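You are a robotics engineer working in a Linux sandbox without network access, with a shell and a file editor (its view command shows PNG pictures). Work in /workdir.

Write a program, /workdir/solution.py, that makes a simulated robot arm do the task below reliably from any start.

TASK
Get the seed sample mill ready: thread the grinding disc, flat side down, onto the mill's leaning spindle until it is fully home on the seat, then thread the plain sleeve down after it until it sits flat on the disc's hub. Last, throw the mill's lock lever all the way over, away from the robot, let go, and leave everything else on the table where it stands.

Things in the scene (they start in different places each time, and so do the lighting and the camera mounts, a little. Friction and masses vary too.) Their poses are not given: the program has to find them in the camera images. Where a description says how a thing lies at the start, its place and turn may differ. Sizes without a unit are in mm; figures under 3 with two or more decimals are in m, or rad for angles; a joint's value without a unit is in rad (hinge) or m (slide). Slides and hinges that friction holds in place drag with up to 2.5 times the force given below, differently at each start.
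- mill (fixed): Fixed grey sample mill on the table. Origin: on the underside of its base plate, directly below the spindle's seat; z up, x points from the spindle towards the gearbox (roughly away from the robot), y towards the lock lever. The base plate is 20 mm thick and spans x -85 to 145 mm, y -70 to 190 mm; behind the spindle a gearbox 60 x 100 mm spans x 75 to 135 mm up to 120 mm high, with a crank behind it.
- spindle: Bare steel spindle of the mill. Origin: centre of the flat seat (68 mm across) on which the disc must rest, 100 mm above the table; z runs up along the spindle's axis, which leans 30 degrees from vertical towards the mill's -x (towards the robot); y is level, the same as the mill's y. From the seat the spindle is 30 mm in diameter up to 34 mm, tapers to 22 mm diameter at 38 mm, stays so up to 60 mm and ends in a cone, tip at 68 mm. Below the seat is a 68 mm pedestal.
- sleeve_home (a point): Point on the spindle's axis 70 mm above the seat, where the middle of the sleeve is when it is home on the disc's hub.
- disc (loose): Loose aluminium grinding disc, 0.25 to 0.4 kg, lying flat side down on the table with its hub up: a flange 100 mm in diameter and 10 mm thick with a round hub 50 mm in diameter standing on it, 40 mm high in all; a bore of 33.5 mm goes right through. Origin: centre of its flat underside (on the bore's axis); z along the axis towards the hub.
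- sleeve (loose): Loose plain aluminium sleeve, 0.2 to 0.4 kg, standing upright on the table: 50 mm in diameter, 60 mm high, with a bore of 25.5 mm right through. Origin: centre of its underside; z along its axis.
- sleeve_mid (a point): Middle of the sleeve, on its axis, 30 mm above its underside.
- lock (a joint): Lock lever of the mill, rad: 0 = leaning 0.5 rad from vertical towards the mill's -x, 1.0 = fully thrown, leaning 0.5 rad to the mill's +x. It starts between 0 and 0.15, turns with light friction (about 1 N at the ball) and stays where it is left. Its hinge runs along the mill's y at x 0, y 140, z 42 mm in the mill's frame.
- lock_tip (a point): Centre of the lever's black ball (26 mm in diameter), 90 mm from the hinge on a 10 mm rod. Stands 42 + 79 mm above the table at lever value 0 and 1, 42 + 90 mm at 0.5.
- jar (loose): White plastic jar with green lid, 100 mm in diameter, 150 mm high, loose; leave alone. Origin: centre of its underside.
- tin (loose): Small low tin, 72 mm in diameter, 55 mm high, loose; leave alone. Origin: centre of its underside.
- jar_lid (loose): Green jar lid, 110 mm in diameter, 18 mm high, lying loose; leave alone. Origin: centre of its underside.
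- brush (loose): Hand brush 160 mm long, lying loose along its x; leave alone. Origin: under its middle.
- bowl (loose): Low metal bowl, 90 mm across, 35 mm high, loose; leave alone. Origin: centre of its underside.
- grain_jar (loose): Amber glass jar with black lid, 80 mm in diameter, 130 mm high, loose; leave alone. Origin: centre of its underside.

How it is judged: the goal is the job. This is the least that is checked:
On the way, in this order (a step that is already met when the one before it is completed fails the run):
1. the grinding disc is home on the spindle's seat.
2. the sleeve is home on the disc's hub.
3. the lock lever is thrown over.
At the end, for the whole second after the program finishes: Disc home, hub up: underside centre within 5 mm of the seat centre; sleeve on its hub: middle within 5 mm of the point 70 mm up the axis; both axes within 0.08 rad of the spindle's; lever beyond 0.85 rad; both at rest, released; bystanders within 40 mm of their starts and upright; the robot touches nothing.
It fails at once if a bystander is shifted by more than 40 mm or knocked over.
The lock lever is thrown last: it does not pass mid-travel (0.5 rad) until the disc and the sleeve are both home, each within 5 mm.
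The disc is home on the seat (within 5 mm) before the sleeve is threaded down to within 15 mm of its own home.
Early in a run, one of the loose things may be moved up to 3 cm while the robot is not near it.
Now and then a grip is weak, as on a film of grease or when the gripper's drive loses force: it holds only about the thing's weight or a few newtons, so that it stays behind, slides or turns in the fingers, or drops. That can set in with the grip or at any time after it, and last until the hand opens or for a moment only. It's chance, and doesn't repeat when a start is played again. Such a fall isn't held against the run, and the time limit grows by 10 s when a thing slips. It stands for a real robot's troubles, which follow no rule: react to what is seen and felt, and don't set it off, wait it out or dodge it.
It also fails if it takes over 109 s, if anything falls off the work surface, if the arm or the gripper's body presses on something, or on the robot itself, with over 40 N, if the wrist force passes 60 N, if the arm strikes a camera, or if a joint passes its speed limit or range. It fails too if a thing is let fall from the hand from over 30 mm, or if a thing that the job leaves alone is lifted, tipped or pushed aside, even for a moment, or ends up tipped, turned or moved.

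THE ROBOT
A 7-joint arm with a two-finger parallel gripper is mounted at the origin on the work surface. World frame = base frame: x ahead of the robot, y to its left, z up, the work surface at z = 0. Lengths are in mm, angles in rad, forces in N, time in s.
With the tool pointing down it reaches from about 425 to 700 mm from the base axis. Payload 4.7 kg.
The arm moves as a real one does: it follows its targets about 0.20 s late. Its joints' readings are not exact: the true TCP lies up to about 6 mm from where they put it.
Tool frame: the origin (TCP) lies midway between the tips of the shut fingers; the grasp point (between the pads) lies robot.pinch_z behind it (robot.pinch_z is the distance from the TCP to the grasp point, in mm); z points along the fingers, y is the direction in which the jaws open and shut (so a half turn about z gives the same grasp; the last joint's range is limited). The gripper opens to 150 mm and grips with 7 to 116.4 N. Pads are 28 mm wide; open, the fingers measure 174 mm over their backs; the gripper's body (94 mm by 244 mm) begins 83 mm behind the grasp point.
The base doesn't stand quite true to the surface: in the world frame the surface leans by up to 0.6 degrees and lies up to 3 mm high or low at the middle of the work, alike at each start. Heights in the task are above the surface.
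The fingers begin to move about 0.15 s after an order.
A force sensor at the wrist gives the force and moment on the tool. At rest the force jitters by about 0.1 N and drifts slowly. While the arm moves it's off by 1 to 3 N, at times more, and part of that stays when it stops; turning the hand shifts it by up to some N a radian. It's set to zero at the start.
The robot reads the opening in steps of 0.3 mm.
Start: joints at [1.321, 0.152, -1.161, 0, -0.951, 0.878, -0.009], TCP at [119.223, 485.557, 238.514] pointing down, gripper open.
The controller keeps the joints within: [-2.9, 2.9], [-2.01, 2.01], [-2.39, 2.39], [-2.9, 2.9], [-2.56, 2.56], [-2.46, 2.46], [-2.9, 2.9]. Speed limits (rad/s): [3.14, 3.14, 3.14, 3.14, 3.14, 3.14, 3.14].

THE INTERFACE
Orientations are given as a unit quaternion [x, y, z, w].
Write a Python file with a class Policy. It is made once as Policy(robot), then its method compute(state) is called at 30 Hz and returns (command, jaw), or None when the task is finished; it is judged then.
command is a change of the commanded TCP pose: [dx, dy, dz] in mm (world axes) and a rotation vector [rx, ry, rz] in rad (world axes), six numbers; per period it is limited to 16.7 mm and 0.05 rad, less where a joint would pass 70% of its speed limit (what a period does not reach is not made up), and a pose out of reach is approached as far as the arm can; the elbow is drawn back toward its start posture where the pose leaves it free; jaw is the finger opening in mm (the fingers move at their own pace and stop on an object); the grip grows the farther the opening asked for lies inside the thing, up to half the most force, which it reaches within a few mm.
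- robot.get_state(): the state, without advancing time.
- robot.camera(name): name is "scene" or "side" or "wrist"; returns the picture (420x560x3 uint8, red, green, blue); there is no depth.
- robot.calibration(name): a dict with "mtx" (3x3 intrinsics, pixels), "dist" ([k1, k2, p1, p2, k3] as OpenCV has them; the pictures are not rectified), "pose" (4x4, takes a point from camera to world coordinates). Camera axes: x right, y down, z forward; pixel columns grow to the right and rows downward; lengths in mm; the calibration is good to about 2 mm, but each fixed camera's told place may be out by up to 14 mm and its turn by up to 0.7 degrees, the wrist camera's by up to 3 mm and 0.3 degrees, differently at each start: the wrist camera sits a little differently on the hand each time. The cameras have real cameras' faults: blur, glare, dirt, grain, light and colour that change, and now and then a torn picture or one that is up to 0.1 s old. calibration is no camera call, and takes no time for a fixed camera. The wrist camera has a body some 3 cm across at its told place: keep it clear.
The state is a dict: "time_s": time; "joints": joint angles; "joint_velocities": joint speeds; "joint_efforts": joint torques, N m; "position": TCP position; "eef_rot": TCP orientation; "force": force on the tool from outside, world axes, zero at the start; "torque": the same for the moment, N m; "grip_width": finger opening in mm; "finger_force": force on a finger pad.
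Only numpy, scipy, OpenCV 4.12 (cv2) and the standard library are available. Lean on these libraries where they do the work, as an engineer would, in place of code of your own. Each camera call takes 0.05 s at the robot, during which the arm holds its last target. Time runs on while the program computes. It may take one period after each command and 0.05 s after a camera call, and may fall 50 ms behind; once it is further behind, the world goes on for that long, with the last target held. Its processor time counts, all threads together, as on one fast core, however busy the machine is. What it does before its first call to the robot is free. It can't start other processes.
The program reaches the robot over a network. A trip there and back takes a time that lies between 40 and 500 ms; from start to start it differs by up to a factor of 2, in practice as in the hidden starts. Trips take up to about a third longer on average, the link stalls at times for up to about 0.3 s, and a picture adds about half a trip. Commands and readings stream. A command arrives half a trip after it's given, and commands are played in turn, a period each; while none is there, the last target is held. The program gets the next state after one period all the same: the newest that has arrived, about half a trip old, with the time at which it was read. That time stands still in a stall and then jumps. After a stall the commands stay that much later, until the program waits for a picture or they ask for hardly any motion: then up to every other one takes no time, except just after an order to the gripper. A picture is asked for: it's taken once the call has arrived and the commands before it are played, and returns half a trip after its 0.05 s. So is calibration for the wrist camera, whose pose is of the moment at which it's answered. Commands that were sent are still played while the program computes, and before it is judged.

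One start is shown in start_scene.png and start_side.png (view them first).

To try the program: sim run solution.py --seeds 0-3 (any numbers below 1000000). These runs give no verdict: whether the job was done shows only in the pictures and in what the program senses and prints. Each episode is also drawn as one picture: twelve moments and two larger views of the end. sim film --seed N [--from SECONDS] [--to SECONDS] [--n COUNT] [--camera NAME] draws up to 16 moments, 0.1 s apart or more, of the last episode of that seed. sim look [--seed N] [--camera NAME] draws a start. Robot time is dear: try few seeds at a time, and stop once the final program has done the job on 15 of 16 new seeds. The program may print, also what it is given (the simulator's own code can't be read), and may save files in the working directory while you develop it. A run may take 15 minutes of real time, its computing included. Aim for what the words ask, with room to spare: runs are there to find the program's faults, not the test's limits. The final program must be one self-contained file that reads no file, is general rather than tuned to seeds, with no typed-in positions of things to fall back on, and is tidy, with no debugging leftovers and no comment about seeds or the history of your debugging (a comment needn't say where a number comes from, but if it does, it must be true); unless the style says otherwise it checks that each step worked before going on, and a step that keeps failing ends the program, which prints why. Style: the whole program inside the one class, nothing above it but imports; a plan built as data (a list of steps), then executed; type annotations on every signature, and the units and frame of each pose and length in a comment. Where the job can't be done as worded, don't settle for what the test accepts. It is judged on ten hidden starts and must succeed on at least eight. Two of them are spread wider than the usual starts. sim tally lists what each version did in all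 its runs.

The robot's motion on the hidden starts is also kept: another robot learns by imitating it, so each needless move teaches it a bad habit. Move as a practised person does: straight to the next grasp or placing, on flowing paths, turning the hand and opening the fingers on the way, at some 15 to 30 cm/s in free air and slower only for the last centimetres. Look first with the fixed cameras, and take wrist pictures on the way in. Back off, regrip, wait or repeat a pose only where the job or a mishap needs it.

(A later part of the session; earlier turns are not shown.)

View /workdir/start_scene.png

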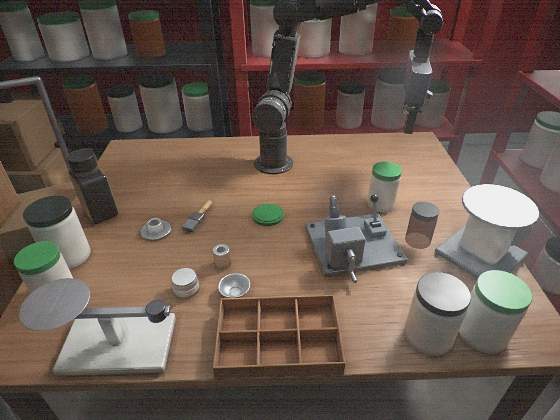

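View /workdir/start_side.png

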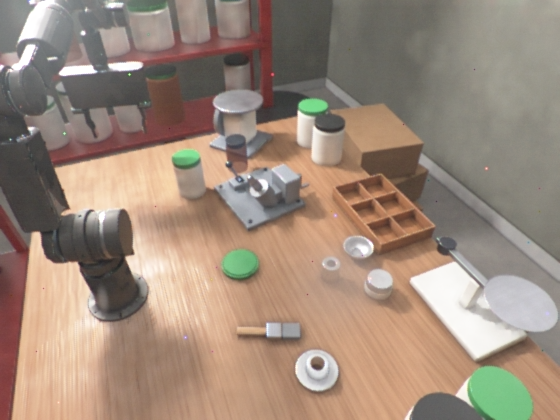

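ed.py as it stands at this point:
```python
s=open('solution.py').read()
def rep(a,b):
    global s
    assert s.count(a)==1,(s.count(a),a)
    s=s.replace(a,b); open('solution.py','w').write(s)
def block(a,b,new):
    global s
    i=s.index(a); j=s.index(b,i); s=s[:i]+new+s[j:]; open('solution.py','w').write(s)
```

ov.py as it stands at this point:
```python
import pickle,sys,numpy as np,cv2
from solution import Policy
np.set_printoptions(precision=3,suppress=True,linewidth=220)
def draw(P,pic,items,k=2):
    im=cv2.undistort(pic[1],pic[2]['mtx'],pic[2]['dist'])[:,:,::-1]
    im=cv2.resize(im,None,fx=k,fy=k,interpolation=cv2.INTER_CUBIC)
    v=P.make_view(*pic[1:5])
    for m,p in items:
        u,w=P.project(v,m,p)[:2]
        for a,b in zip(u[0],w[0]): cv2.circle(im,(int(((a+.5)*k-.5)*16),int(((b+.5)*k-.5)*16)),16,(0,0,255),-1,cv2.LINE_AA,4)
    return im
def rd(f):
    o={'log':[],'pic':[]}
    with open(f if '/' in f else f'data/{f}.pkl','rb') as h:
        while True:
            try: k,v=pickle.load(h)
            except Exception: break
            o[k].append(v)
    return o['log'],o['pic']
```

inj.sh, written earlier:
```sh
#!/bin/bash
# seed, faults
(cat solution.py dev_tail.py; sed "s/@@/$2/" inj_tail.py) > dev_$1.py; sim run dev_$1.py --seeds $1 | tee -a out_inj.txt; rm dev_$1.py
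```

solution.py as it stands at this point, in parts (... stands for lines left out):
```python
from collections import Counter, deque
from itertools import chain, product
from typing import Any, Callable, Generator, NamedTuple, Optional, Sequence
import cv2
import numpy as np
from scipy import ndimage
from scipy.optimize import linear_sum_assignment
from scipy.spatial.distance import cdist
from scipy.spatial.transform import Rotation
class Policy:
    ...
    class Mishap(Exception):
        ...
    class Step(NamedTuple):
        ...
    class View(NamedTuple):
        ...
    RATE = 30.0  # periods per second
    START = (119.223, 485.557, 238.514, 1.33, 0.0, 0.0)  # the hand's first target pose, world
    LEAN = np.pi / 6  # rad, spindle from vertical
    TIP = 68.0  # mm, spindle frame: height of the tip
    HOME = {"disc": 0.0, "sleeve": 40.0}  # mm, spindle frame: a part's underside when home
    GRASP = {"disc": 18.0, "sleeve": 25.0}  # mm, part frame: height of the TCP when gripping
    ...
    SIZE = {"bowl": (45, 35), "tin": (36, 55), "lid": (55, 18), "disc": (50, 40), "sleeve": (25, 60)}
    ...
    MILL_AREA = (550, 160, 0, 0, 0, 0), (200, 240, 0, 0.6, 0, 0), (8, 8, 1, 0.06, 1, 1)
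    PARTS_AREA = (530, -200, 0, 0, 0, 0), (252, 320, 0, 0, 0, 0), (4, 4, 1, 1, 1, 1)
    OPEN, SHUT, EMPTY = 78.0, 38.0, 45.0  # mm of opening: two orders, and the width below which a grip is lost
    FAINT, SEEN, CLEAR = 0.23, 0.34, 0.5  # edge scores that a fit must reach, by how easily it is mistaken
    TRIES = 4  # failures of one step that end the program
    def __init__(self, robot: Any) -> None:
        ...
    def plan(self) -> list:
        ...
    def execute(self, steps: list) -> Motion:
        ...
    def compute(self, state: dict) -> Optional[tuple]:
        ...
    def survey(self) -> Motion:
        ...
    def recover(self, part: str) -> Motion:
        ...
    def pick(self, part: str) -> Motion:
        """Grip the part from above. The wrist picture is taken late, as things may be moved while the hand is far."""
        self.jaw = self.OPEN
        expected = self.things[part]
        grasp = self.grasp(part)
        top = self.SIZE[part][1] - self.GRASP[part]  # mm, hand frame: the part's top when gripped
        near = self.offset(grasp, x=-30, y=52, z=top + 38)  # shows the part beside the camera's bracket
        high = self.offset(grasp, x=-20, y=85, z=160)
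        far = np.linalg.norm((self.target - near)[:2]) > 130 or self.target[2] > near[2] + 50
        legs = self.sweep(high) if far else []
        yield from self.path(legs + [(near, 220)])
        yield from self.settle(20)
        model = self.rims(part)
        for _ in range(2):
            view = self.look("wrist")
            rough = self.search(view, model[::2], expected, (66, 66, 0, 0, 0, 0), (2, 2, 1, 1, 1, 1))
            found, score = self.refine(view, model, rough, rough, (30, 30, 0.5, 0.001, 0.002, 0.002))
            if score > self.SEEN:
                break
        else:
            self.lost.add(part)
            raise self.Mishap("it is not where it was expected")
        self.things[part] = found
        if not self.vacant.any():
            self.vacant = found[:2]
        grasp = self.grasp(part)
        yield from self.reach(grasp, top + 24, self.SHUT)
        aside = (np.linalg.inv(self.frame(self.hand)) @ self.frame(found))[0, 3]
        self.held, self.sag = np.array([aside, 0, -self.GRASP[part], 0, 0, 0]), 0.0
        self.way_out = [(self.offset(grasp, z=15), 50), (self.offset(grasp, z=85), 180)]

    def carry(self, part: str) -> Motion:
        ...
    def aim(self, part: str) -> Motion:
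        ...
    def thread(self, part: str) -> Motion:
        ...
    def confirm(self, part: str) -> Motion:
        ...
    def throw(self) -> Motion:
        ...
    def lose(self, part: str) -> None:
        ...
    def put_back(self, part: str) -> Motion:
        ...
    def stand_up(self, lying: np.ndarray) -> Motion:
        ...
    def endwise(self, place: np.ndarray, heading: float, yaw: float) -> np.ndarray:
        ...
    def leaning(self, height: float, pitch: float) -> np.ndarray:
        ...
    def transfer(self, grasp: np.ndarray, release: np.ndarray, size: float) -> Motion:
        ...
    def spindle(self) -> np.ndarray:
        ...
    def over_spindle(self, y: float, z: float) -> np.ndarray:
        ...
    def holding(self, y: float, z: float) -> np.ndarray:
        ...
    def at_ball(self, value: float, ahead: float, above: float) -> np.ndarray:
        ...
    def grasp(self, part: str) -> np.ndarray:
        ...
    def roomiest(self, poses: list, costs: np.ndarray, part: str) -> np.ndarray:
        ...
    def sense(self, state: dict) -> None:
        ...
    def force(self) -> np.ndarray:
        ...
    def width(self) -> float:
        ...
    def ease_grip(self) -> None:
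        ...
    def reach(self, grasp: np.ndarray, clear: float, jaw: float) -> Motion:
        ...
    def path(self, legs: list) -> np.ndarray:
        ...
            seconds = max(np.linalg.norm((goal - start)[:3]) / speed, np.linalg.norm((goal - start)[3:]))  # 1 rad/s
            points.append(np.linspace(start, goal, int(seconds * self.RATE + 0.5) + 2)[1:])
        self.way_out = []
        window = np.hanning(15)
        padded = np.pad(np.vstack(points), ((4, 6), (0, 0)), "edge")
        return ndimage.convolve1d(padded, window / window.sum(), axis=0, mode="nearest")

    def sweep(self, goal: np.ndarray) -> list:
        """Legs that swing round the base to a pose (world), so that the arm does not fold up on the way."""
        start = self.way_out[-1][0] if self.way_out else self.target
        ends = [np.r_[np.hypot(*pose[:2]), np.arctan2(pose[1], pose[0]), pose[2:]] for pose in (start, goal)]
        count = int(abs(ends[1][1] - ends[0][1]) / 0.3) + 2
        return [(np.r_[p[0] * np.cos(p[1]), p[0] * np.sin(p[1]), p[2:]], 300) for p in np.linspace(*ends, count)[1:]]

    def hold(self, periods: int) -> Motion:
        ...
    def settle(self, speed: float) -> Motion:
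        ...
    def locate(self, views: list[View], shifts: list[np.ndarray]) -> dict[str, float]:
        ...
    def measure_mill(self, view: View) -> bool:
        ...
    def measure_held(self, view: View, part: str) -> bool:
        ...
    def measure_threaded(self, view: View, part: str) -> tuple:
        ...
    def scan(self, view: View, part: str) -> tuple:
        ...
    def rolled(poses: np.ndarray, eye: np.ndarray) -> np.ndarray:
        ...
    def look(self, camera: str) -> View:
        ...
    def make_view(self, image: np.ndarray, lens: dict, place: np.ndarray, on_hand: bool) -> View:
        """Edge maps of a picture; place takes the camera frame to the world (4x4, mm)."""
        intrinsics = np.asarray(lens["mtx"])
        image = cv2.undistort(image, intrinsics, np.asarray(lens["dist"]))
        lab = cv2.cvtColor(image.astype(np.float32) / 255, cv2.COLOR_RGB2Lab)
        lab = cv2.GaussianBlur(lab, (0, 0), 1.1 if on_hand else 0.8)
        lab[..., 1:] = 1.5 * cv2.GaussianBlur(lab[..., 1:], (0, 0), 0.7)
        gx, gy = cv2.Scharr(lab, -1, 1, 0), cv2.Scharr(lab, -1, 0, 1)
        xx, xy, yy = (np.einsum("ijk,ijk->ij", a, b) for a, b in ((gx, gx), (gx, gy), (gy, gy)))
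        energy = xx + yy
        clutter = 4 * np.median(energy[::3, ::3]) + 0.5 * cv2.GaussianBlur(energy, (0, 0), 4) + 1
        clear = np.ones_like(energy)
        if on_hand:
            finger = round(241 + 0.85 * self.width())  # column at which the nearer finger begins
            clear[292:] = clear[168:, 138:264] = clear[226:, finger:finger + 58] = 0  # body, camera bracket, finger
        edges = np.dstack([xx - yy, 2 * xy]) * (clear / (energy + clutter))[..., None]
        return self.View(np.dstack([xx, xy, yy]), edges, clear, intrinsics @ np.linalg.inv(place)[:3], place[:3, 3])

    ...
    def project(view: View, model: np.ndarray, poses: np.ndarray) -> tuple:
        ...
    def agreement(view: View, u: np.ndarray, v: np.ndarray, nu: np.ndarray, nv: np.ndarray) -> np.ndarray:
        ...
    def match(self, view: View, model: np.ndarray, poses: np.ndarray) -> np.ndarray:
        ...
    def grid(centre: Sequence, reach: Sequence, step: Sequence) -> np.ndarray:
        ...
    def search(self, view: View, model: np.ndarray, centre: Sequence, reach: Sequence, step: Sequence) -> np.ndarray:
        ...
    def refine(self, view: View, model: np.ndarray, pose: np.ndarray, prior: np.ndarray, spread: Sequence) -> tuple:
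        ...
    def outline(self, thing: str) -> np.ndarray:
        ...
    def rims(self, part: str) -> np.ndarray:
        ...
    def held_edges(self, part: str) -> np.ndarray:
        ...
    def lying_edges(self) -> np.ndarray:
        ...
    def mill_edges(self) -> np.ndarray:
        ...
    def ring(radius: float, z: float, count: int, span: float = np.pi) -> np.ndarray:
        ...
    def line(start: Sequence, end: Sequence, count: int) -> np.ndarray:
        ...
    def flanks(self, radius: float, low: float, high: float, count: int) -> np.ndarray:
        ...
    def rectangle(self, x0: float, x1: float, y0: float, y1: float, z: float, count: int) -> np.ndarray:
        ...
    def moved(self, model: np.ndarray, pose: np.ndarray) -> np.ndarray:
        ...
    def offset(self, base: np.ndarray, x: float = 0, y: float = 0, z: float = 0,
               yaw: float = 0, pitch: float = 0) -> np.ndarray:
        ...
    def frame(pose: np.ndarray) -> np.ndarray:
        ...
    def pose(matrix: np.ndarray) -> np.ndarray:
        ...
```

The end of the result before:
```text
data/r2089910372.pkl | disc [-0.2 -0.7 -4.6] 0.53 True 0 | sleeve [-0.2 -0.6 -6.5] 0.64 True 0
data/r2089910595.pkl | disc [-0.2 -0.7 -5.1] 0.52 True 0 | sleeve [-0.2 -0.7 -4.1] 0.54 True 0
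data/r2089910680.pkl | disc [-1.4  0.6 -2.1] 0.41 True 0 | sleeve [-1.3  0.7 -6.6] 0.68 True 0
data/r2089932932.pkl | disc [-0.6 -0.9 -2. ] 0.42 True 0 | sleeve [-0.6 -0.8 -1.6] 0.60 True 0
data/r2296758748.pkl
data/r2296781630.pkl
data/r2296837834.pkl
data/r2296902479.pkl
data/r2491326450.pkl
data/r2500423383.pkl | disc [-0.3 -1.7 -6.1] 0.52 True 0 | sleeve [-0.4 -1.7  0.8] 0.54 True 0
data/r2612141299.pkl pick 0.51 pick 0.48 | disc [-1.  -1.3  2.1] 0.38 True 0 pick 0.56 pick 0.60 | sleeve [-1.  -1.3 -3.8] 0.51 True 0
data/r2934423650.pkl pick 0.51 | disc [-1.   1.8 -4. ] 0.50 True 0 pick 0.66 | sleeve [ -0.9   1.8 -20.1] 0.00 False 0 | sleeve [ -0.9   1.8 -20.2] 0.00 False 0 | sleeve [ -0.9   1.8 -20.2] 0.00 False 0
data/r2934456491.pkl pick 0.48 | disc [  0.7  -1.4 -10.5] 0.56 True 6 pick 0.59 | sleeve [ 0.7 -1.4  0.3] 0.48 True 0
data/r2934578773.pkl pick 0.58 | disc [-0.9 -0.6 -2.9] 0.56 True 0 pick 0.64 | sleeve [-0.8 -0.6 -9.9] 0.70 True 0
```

```bash
cd /workdir; python3 - <<'E'
from ed import *
block("            finger = round(241","        edges = np.dstack",'''            clear[292:] = clear[168:, 138:264] = 0  # the gripper's body and the camera's bracket
            if self.jaw == self.OPEN:
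                clear[226:, 307:365] = 0  # the finger beside the bracket
''')
block("        high = self.offset(grasp","        yield from self.path(legs + [(near",'''        way = near - self.departure()
        far = np.linalg.norm(way[:2]) > 130 or way[2] < -50
        legs = self.sweep(self.offset(grasp, x=-20, y=85, z=160)) if far else []
''')
rep('''        start = self.way_out[-1][0] if self.way_out else self.target
        ends = [np.r_[np.hypot(*pose[:2]), np.arctan2(pose[1], pose[0]), pose[2:]] for pose in (start, goal)]''',
'''        ends = [np.r_[np.hypot(*p[:2]), np.arctan2(p[1], p[0]), p[2:]] for p in (self.departure(), goal)]''')
rep("    def sweep(",'''    def departure(self) -> np.ndarray:
        """Hand pose (world) from which the next path is free to go anywhere."""
        return self.way_out[-1][0] if self.way_out else self.target

    def sweep(''')
E
(./inj.sh 15 "{'disc':('slide',40,5,1.3),'sleeve':('slide',40,6,1.6)}" > o1 &  ./inj.sh 13 "{'disc':('drop',66,8,3),'sleeve':('drop',48,12,5)}" > o2 & ./inj.sh 16 "{'disc':('slide',0,22,0.9),'sleeve':('slide',10,14,1.3)}" > o3 & wait); cat o1 o2 o3
```

```text
seed 15: ran (72.98 s, 1.44 s of it while the program computed)
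  peaks (forces smoothed over 0.04 s; joint_speed as a share of its limit): {'wrist_N': 18.24, 'joint_speed': 0.48}
  printed:
    data/r3090509140.pkl
    1.3 survey [552.   238.5   -0.23] {'bowl': array([670.,   8.]), 'tin': array([ 702., -280.]), 'lid': array([382.,  40.]), 'disc': array([ 622., -124.]), 'sleeve': array([ 434., -284.])}
    5.9 pick [ 603.92 -146.45   -0.11    0.      0.     -0.  ] 0.52
    9.0 INJECT disc ('slide', 40, 5, 1.3) [564.43 -47.24 133.62]
    carry disc: it slipped out of the fingers
    12.4 scan [550.09   4.85 -12.05   0.     0.02  -0.01] 0.72
    12.4 scan [550.09   4.85   0.     0.     0.     0.  ] 0.724189043045044 False
    14.8 pick [551.98   6.2   -0.2    0.     0.     0.  ] 0.54
    19.4 measure_mill [549.12 234.9   -7.43  -0.24   0.    -0.  ] 0.61
    19.4 measure_held [  0.31   2.05 -25.39   0.    -0.     0.  ] 0.54
    24.9 thread disc True end [ 0.18 -0.1  -0.3  -0.74  0.97  5.72 17.  ] maxlat 2.6 ax on way 0.5 peak 13.7
    29.1 pick [ 425.22 -284.26   -0.06    0.      0.      0.  ] 0.63
    32.4 INJECT sleeve ('slide', 40, 6, 1.6) [ 435.05 -176.32  133.42]
    32.8 WEAK DRIVE 0.0
    carry sleeve: it slipped out of the fingers
    35.2 scan [ 635.8  -309.18   10.06   -0.     -0.     -0.  ] 0.22
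    35.2 scan [ 381.61 -126.31   25.     -0.04    0.      0.  ] 0.5134970545768738 True
    35.2 transfer [ 381.61 -126.31   26.      1.53    0.      0.  ] [ 603.92 -146.45   27.     -0.24    0.      0.  ] 60
    43.7 transfer [ 602.1  -153.99   15.51   -1.81   -0.74    0.  ] [ 602.1  -153.99   28.51    1.33    0.74    0.  ] 50
    56.9 pick [ 601.87 -142.88   -0.07    0.      0.      0.  ] 0.65
    62.2 measure_held [ -0.3    2.11 -23.78   0.     0.     0.  ] 0.49
    66.5 thread sleeve True end [ 0.57 -0.44  1.67  1.36 -2.65  5.35 15.33] maxlat 3.9 ax on way 0.9 peak 14.0
    71.5 lever [  5.16 -12.76]
    Done: the disc and the sleeve are home and the lever is thrown.
seed 15 drawn, picture: /workdir/pics/film_38_15.png
1 run
seed 13: ran (75.42 s, 1.31 s of it while the program computed)
  peaks (forces smoothed over 0.04 s; joint_speed as a share of its limit): {'wrist_N': 39.38, 'joint_speed': 0.52}
  printed:
    data/r3090408507.pkl
    1.6 survey [580.5  157.    -0.12] {'bowl': array([ 666., -136.]), 'tin': array([ 658., -288.]), 'lid': array([342.,   0.]), 'disc': array([ 410., -312.]), 'sleeve': array([ 506., -128.])}
    7.0 pick [ 410.47 -312.6    -0.18    0.      0.     -0.  ] 0.53
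    11.1 INJECT disc ('drop', 66, 8, 3) [489.95  -2.63 180.33]
    carry disc: it slipped out of the fingers
    14.2 scan [504.46  36.57 -11.28   0.     0.01   0.01] 0.75
    14.2 scan [504.46  36.57   0.     0.     0.     0.  ] 0.7480663061141968 False
    16.5 pick [505.03  36.11  -0.2    0.     0.    -0.  ] 0.58
    20.9 measure_mill [582.69 151.95  -4.28  -0.12   0.     0.  ] 0.55
    20.9 measure_held [  0.08  -1.95 -21.8    0.    -0.     0.  ] 0.56
    26.6 thread disc True end [ 0.09 -0.09 -0.14 -0.05  1.    5.91 17.15] maxlat 4.0 ax on way 0.7 peak 19.5
    30.2 pick [ 519.1  -150.49   -0.03    0.      0.      0.  ] 0.68
    33.8 INJECT sleeve ('drop', 48, 12, 5) [510.65  11.53 178.09]
    carry sleeve: it slipped out of the fingers
    36.8 scan [438.2  103.01   5.29  -0.     0.    -0.  ] 0.27
    36.8 scan [418.92 112.98  25.     2.38   0.     0.  ] 0.5054386258125305 True
    36.8 transfer [418.92 112.98  26.     0.81   0.     0.  ] [ 410.47 -312.6    27.     -0.65    0.      0.  ] 60
    45.4 transfer [ 405.77 -318.77   15.51   -2.22   -0.74    0.  ] [ 405.77 -318.77   28.51    0.92    0.74    0.  ] 50
    59.0 pick [ 412.03 -315.02   -0.06    0.      0.      0.  ] 0.67
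    64.9 measure_held [ -0.43  -1.91 -28.75   0.     0.    -0.  ] 0.7
    69.1 thread sleeve True end [ 0.42 -0.19  2.87  0.01  1.39  7.07 10.  ] maxlat 2.9 ax on way 0.6 peak 16.2
    73.9 lever [  2.77 -12.56]
    Done: the disc and the sleeve are home and the lever is thrown.
seed 13 drawn, picture: /workdir/pics/film_40_13.png
1 run
seed 16: stopped at 48.84 s: the force at the wrist passed 60 N (48.84 s, 0.84 s of it while the program computed)
  peaks (forces smoothed over 0.04 s; joint_speed as a share of its limit): {'wrist_N': 60.18, 'joint_speed': 0.38}
  printed:
    data/r3090420701.pkl
    1.5 survey [501.  104.5   0.1] {'bowl': array([ 718., -152.]), 'tin': array([ 678., -256.]), 'lid': array([326.,  12.]), 'disc': array([ 478., -248.]), 'sleeve': array([ 566., -416.])}
    6.5 pick [ 459.78 -218.87   -0.25    0.     -0.     -0.  ] 0.48
    8.5 INJECT disc ('slide', 0, 22, 0.9) [ 459.78 -218.87   17.82]
    carry disc: it slipped out of the fingers
    12.0 pick [ 457.64 -218.74   -0.43    0.      0.     -0.  ] 0.54
    16.9 measure_mill [486.53 100.4   -6.62   0.06   0.     0.  ] 0.56
    16.9 measure_held [ -0.    -0.21 -21.05   0.    -0.     0.  ] 0.56
    22.3 thread disc True end [ 0.03 -0.05  0.8  -0.74  1.45  7.22 15.24] maxlat 5.3 ax on way 0.6 peak 23.5
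    26.6 pick [ 545.26 -421.62   -0.07    0.      0.      0.  ] 0.63
    29.0 INJECT sleeve ('slide', 10, 14, 1.3) [ 545.26 -421.62   34.08]
    carry sleeve: it slipped out of the fingers
    31.4 pick [ 544.76 -416.13   -0.16    0.      0.      0.  ] 0.64
    37.4 measure_held [  0.03  -0.17 -19.44   0.     0.     0.  ] 0.6
    41.6 thread sleeve True end [ 0.12 -0.13  3.76  0.02  1.09  7.71 15.04] maxlat 4.8 ax on way 0.6 peak 21.8
    throw lever: the lever's stop was not felt
seed 16 drawn, picture: /workdir/pics/film_39_16.png
1 run
```

```bash
cd /workdir; python3 -c "
from ov import *
class R: pinch_z=11.5
log,p=rd('r3090420701');P=Policy(R);P.mill=p[-1][6];F=P.frame(P.mill);print(P.mill)
for l in log[::3]+log[-3:]:
  if l[0]['time_s']>42.2: print(l[0]['time_s'],(l[1]-P.mill)[:3]@F[:3,:3],(l[2]-P.mill)[:3]@F[:3,:3],l[0]['force']@F[:3,:3],round(l[0]['grip_width'],1))
"; sim film --seed 16 --from 43 --to 48.8 --n 12 --camera side
```

View /workdir/pics/film_39_16.png

```text
[482.72  100.156   0.      0.063   0.      0.   ]
42.2917 [-57.376  24.347 201.514] [-34.444  -0.226 160.84 ] [-0.053  0.236  2.648] 78.0
42.3833 [-53.839  46.667 197.36 ] [-40.257  -1.009 161.673] [0.661 0.325 1.651] 78.0
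42.4917 [-49.759  70.    192.347] [-46.003  -0.131 171.278] [0.579 0.235 2.042] 78.0
42.5833 [-45.679  93.333 187.334] [-50.283   2.181 183.586] [0.218 0.341 3.799] 78.0
42.6917 [-41.776 115.651 182.008] [-54.545   7.973 195.815] [-0.671 -0.974  4.683] 78.0
42.7583 [-38.918 131.999 174.847] [-54.835  14.348 200.053] [-0.843 -0.215  4.269] 78.0
42.8833 [-37.696 138.985 164.807] [-53.188  34.679 200.597] [-0.214 -0.514  3.045] 78.0
43.0 [-37.518 140.    152.932] [-50.948  58.832 196.292] [-0.086  0.172  3.721] 66.1
43.0833 [-37.518 140.    140.744] [-48.043  77.487 192.538] [0.539 0.85  5.177] 62.6
43.1917 [-37.398 140.    128.73 ] [-43.201 101.624 186.998] [1.697 0.832 4.452] 62.1
43.2917 [-35.763 140.    118.901] [-39.993 119.688 179.493] [1.1   2.69  3.983] 62.1
43.3583 [-30.77 140.   113.92] [-38.625 127.263 173.216] [1.158 1.735 3.554] 62.1
43.5 [-22.849 140.    113.365] [-38.058 135.121 158.012] [0.936 0.514 1.651] 62.1
43.575 [-13.979 140.    114.834] [-36.812 137.623 152.209] [0.176 0.091 3.968] 62.1
43.6833 [ -4.925 140.    116.988] [-32.321 140.967 139.932] [1.251 1.063 2.966] 62.1
43.7583 [  4.319 140.    118.87 ] [-33.042 141.127 130.588] [0.848 0.859 2.473] 62.1
43.8917 [ 13.709 140.    119.817] [-33.901 140.596 119.284] [-0.775  0.745  3.274] 62.1
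44.0 [ 23.147 140.    119.775] [-28.1   139.953 111.839] [ 0.227 -0.043  1.015] 62.1
44.0917 [ 32.53  140.    118.733] [-20.878 139.47  111.842] [-0.432  0.714  2.298] 62.1
44.1833 [ 41.747 140.    116.71 ] [-11.953 139.872 114.743] [-3.472  0.06   5.883] 62.1
44.2917 [ 50.356 140.    113.95 ] [ -1.545 139.997 117.002] [-1.433 -0.302  5.   ] 62.1
44.3917 [ 56.551 140.    111.569] [  8.131 140.083 118.165] [-2.     0.261  4.42 ] 62.1
44.4917 [ 59.178 140.    110.487] [ 18.146 140.172 118.726] [-1.061  1.     4.332] 62.1
44.5917 [ 59.56 140.   110.33] [ 27.973 140.22  118.352] [-0.951  1.027  4.987] 62.1
44.625 [ 60.76 140.   110.33] [ 31.156 140.23  117.974] [-1.334  1.042  4.869] 62.1
44.625 [ 61.96 140.   110.33] [ 31.156 140.23  117.974] [-1.334  1.042  4.869] 62.1
44.8917 [ 63.16 140.   110.33] [ 52.581 140.058 112.387] [-0.386  0.848  3.654] 62.1
44.975 [ 64.36 140.   110.33] [ 55.991 140.027 111.198] [0.016 0.898 3.917] 62.1
45.0667 [ 65.56 140.   110.33] [ 57.808 140.064 110.623] [-0.327  0.837  2.958] 62.1
45.1667 [ 66.76 140.   110.33] [ 58.92  140.1   110.299] [-0.826  0.988  2.881] 62.1
45.2833 [ 67.96 140.   110.33] [ 60.024 140.065 109.933] [-1.353  0.777  1.403] 62.1
45.3833 [ 69.16 140.   110.33] [ 61.078 139.984 109.729] [-1.591  0.489  1.356] 62.1
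45.475 [ 70.36 140.   110.33] [ 61.277 139.952 109.627] [-4.071  1.452  1.709] 62.1
45.5833 [ 71.051 140.    110.362] [ 61.394 139.959 109.52 ] [-6.694  1.84   2.644] 62.1
45.7 [ 69.559 140.    110.807] [ 61.467 139.947 109.392] [-8.955  2.744  3.89 ] 62.1
45.7917 [ 65.004 140.    112.163] [ 61.51  139.929 109.299] [-10.667   2.669   4.741] 62.1
45.9 [ 57.894 140.    114.51 ] [ 61.566 139.911 109.182] [-12.735   3.115   5.588] 62.1
45.9917 [ 51.177 140.    119.632] [ 61.595 139.942 109.098] [-14.097   2.3     6.446] 62.1
46.075 [ 47.045 140.    130.39 ] [ 61.624 139.943 109.024] [-15.223   2.532   7.09 ] 62.1
46.1583 [ 45.167 140.    145.977] [ 61.621 139.952 109.032] [-15.302   2.393   6.557] 62.1
46.2833 [ 44.071 140.    161.33 ] [ 61.62  139.942 109.142] [-14.764   2.632   2.652] 62.1
46.3917 [ 43.388 140.    171.062] [ 61.358 139.477 110.318] [-6.284  1.936 -4.775] 62.1
46.4667 [ 43.165 140.    174.248] [ 61.214 139.346 114.553] [-1.731 -0.162  0.81 ] 62.1
46.5833 [ 42.847 140.    174.493] [ 58.587 140.595 124.365] [0.58  1.117 3.92 ] 62.1
46.6833 [ 38.747 140.    174.637] [ 51.826 140.118 133.194] [0.678 0.559 3.57 ] 62.1
46.7583 [ 26.228 140.    175.075] [ 44.911 138.72  140.315] [-2.263  0.658  1.444] 62.1
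46.8917 [  6.43  140.    175.768] [ 44.627 140.045 159.613] [0.254 0.771 5.339] 62.1
47.0 [-14.561 140.    175.973] [ 43.876 140.4   168.612] [0.415 0.818 4.102] 62.1
47.0833 [-29.974 140.    172.864] [ 42.877 140.384 171.388] [0.582 0.518 3.749] 62.1
47.175 [-36.561 140.    164.556] [ 40.685 140.64  174.206] [0.996 0.596 2.123] 62.1
47.2917 [-37.518 140.    152.932] [ 35.363 141.961 178.851] [3.366 1.09  4.03 ] 62.1
47.3917 [-37.518 140.    140.744] [ 18.444 140.26  178.992] [1.029 0.157 2.139] 62.1
47.4583 [-37.398 140.    128.73 ] [  6.793 140.123 179.863] [0.429 0.021 3.254] 62.1
47.5917 [-35.763 140.    118.901] [-18.888 140.716 178.177] [-2.509 -0.477  3.341] 62.1
47.6917 [-30.77 140.   113.92] [-28.398 141.303 172.225] [-0.041 -0.589  3.898] 62.1
47.8 [-22.849 140.    113.365] [-33.98  141.185 161.626] [-0.524  0.77   4.135] 62.1
47.9 [-13.979 140.    114.834] [-37.138 140.289 148.855] [0.256 1.711 3.097] 62.1
47.9917 [ -4.925 140.    116.988] [-37.229 140.295 138.818] [0.661 0.277 3.376] 62.1
48.0917 [  4.319 140.    118.87 ] [-35.669 140.984 128.861] [0.352 0.699 2.303] 62.1
48.1917 [ 13.709 140.    119.817] [-33.118 141.704 120.696] [-0.284  1.267  3.195] 62.1
48.2917 [ 23.147 140.    119.775] [-29.222 140.128 113.175] [0.356 0.673 0.96 ] 62.1
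48.3917 [ 32.53  140.    118.733] [-21.038 139.844 111.907] [0.133 0.9   2.985] 62.1
48.4917 [ 41.747 140.    116.71 ] [-11.885 140.069 114.621] [-6.239  3.366  2.397] 62.1
48.575 [ 50.356 140.    113.95 ] [-11.418 139.149 115.1  ] [-17.911   7.636   9.309] 61.8
48.6833 [ 56.551 140.    111.569] [-10.966 138.764 115.857] [-32.211   9.137  17.711] 61.8
48.6833 [ 56.551 140.    111.569] [-10.966 138.764 115.857] [-32.211   9.137  17.711] 61.8
48.7 [ 57.805 140.    111.055] [-10.893 138.746 115.962] [-34.791   9.253  19.649] 61.8
48.7333 [ 58.661 140.    110.701] [-10.757 138.686 116.177] [-39.511   8.994  22.827] 61.5
picture: /workdir/pics/part_4_16.png
```

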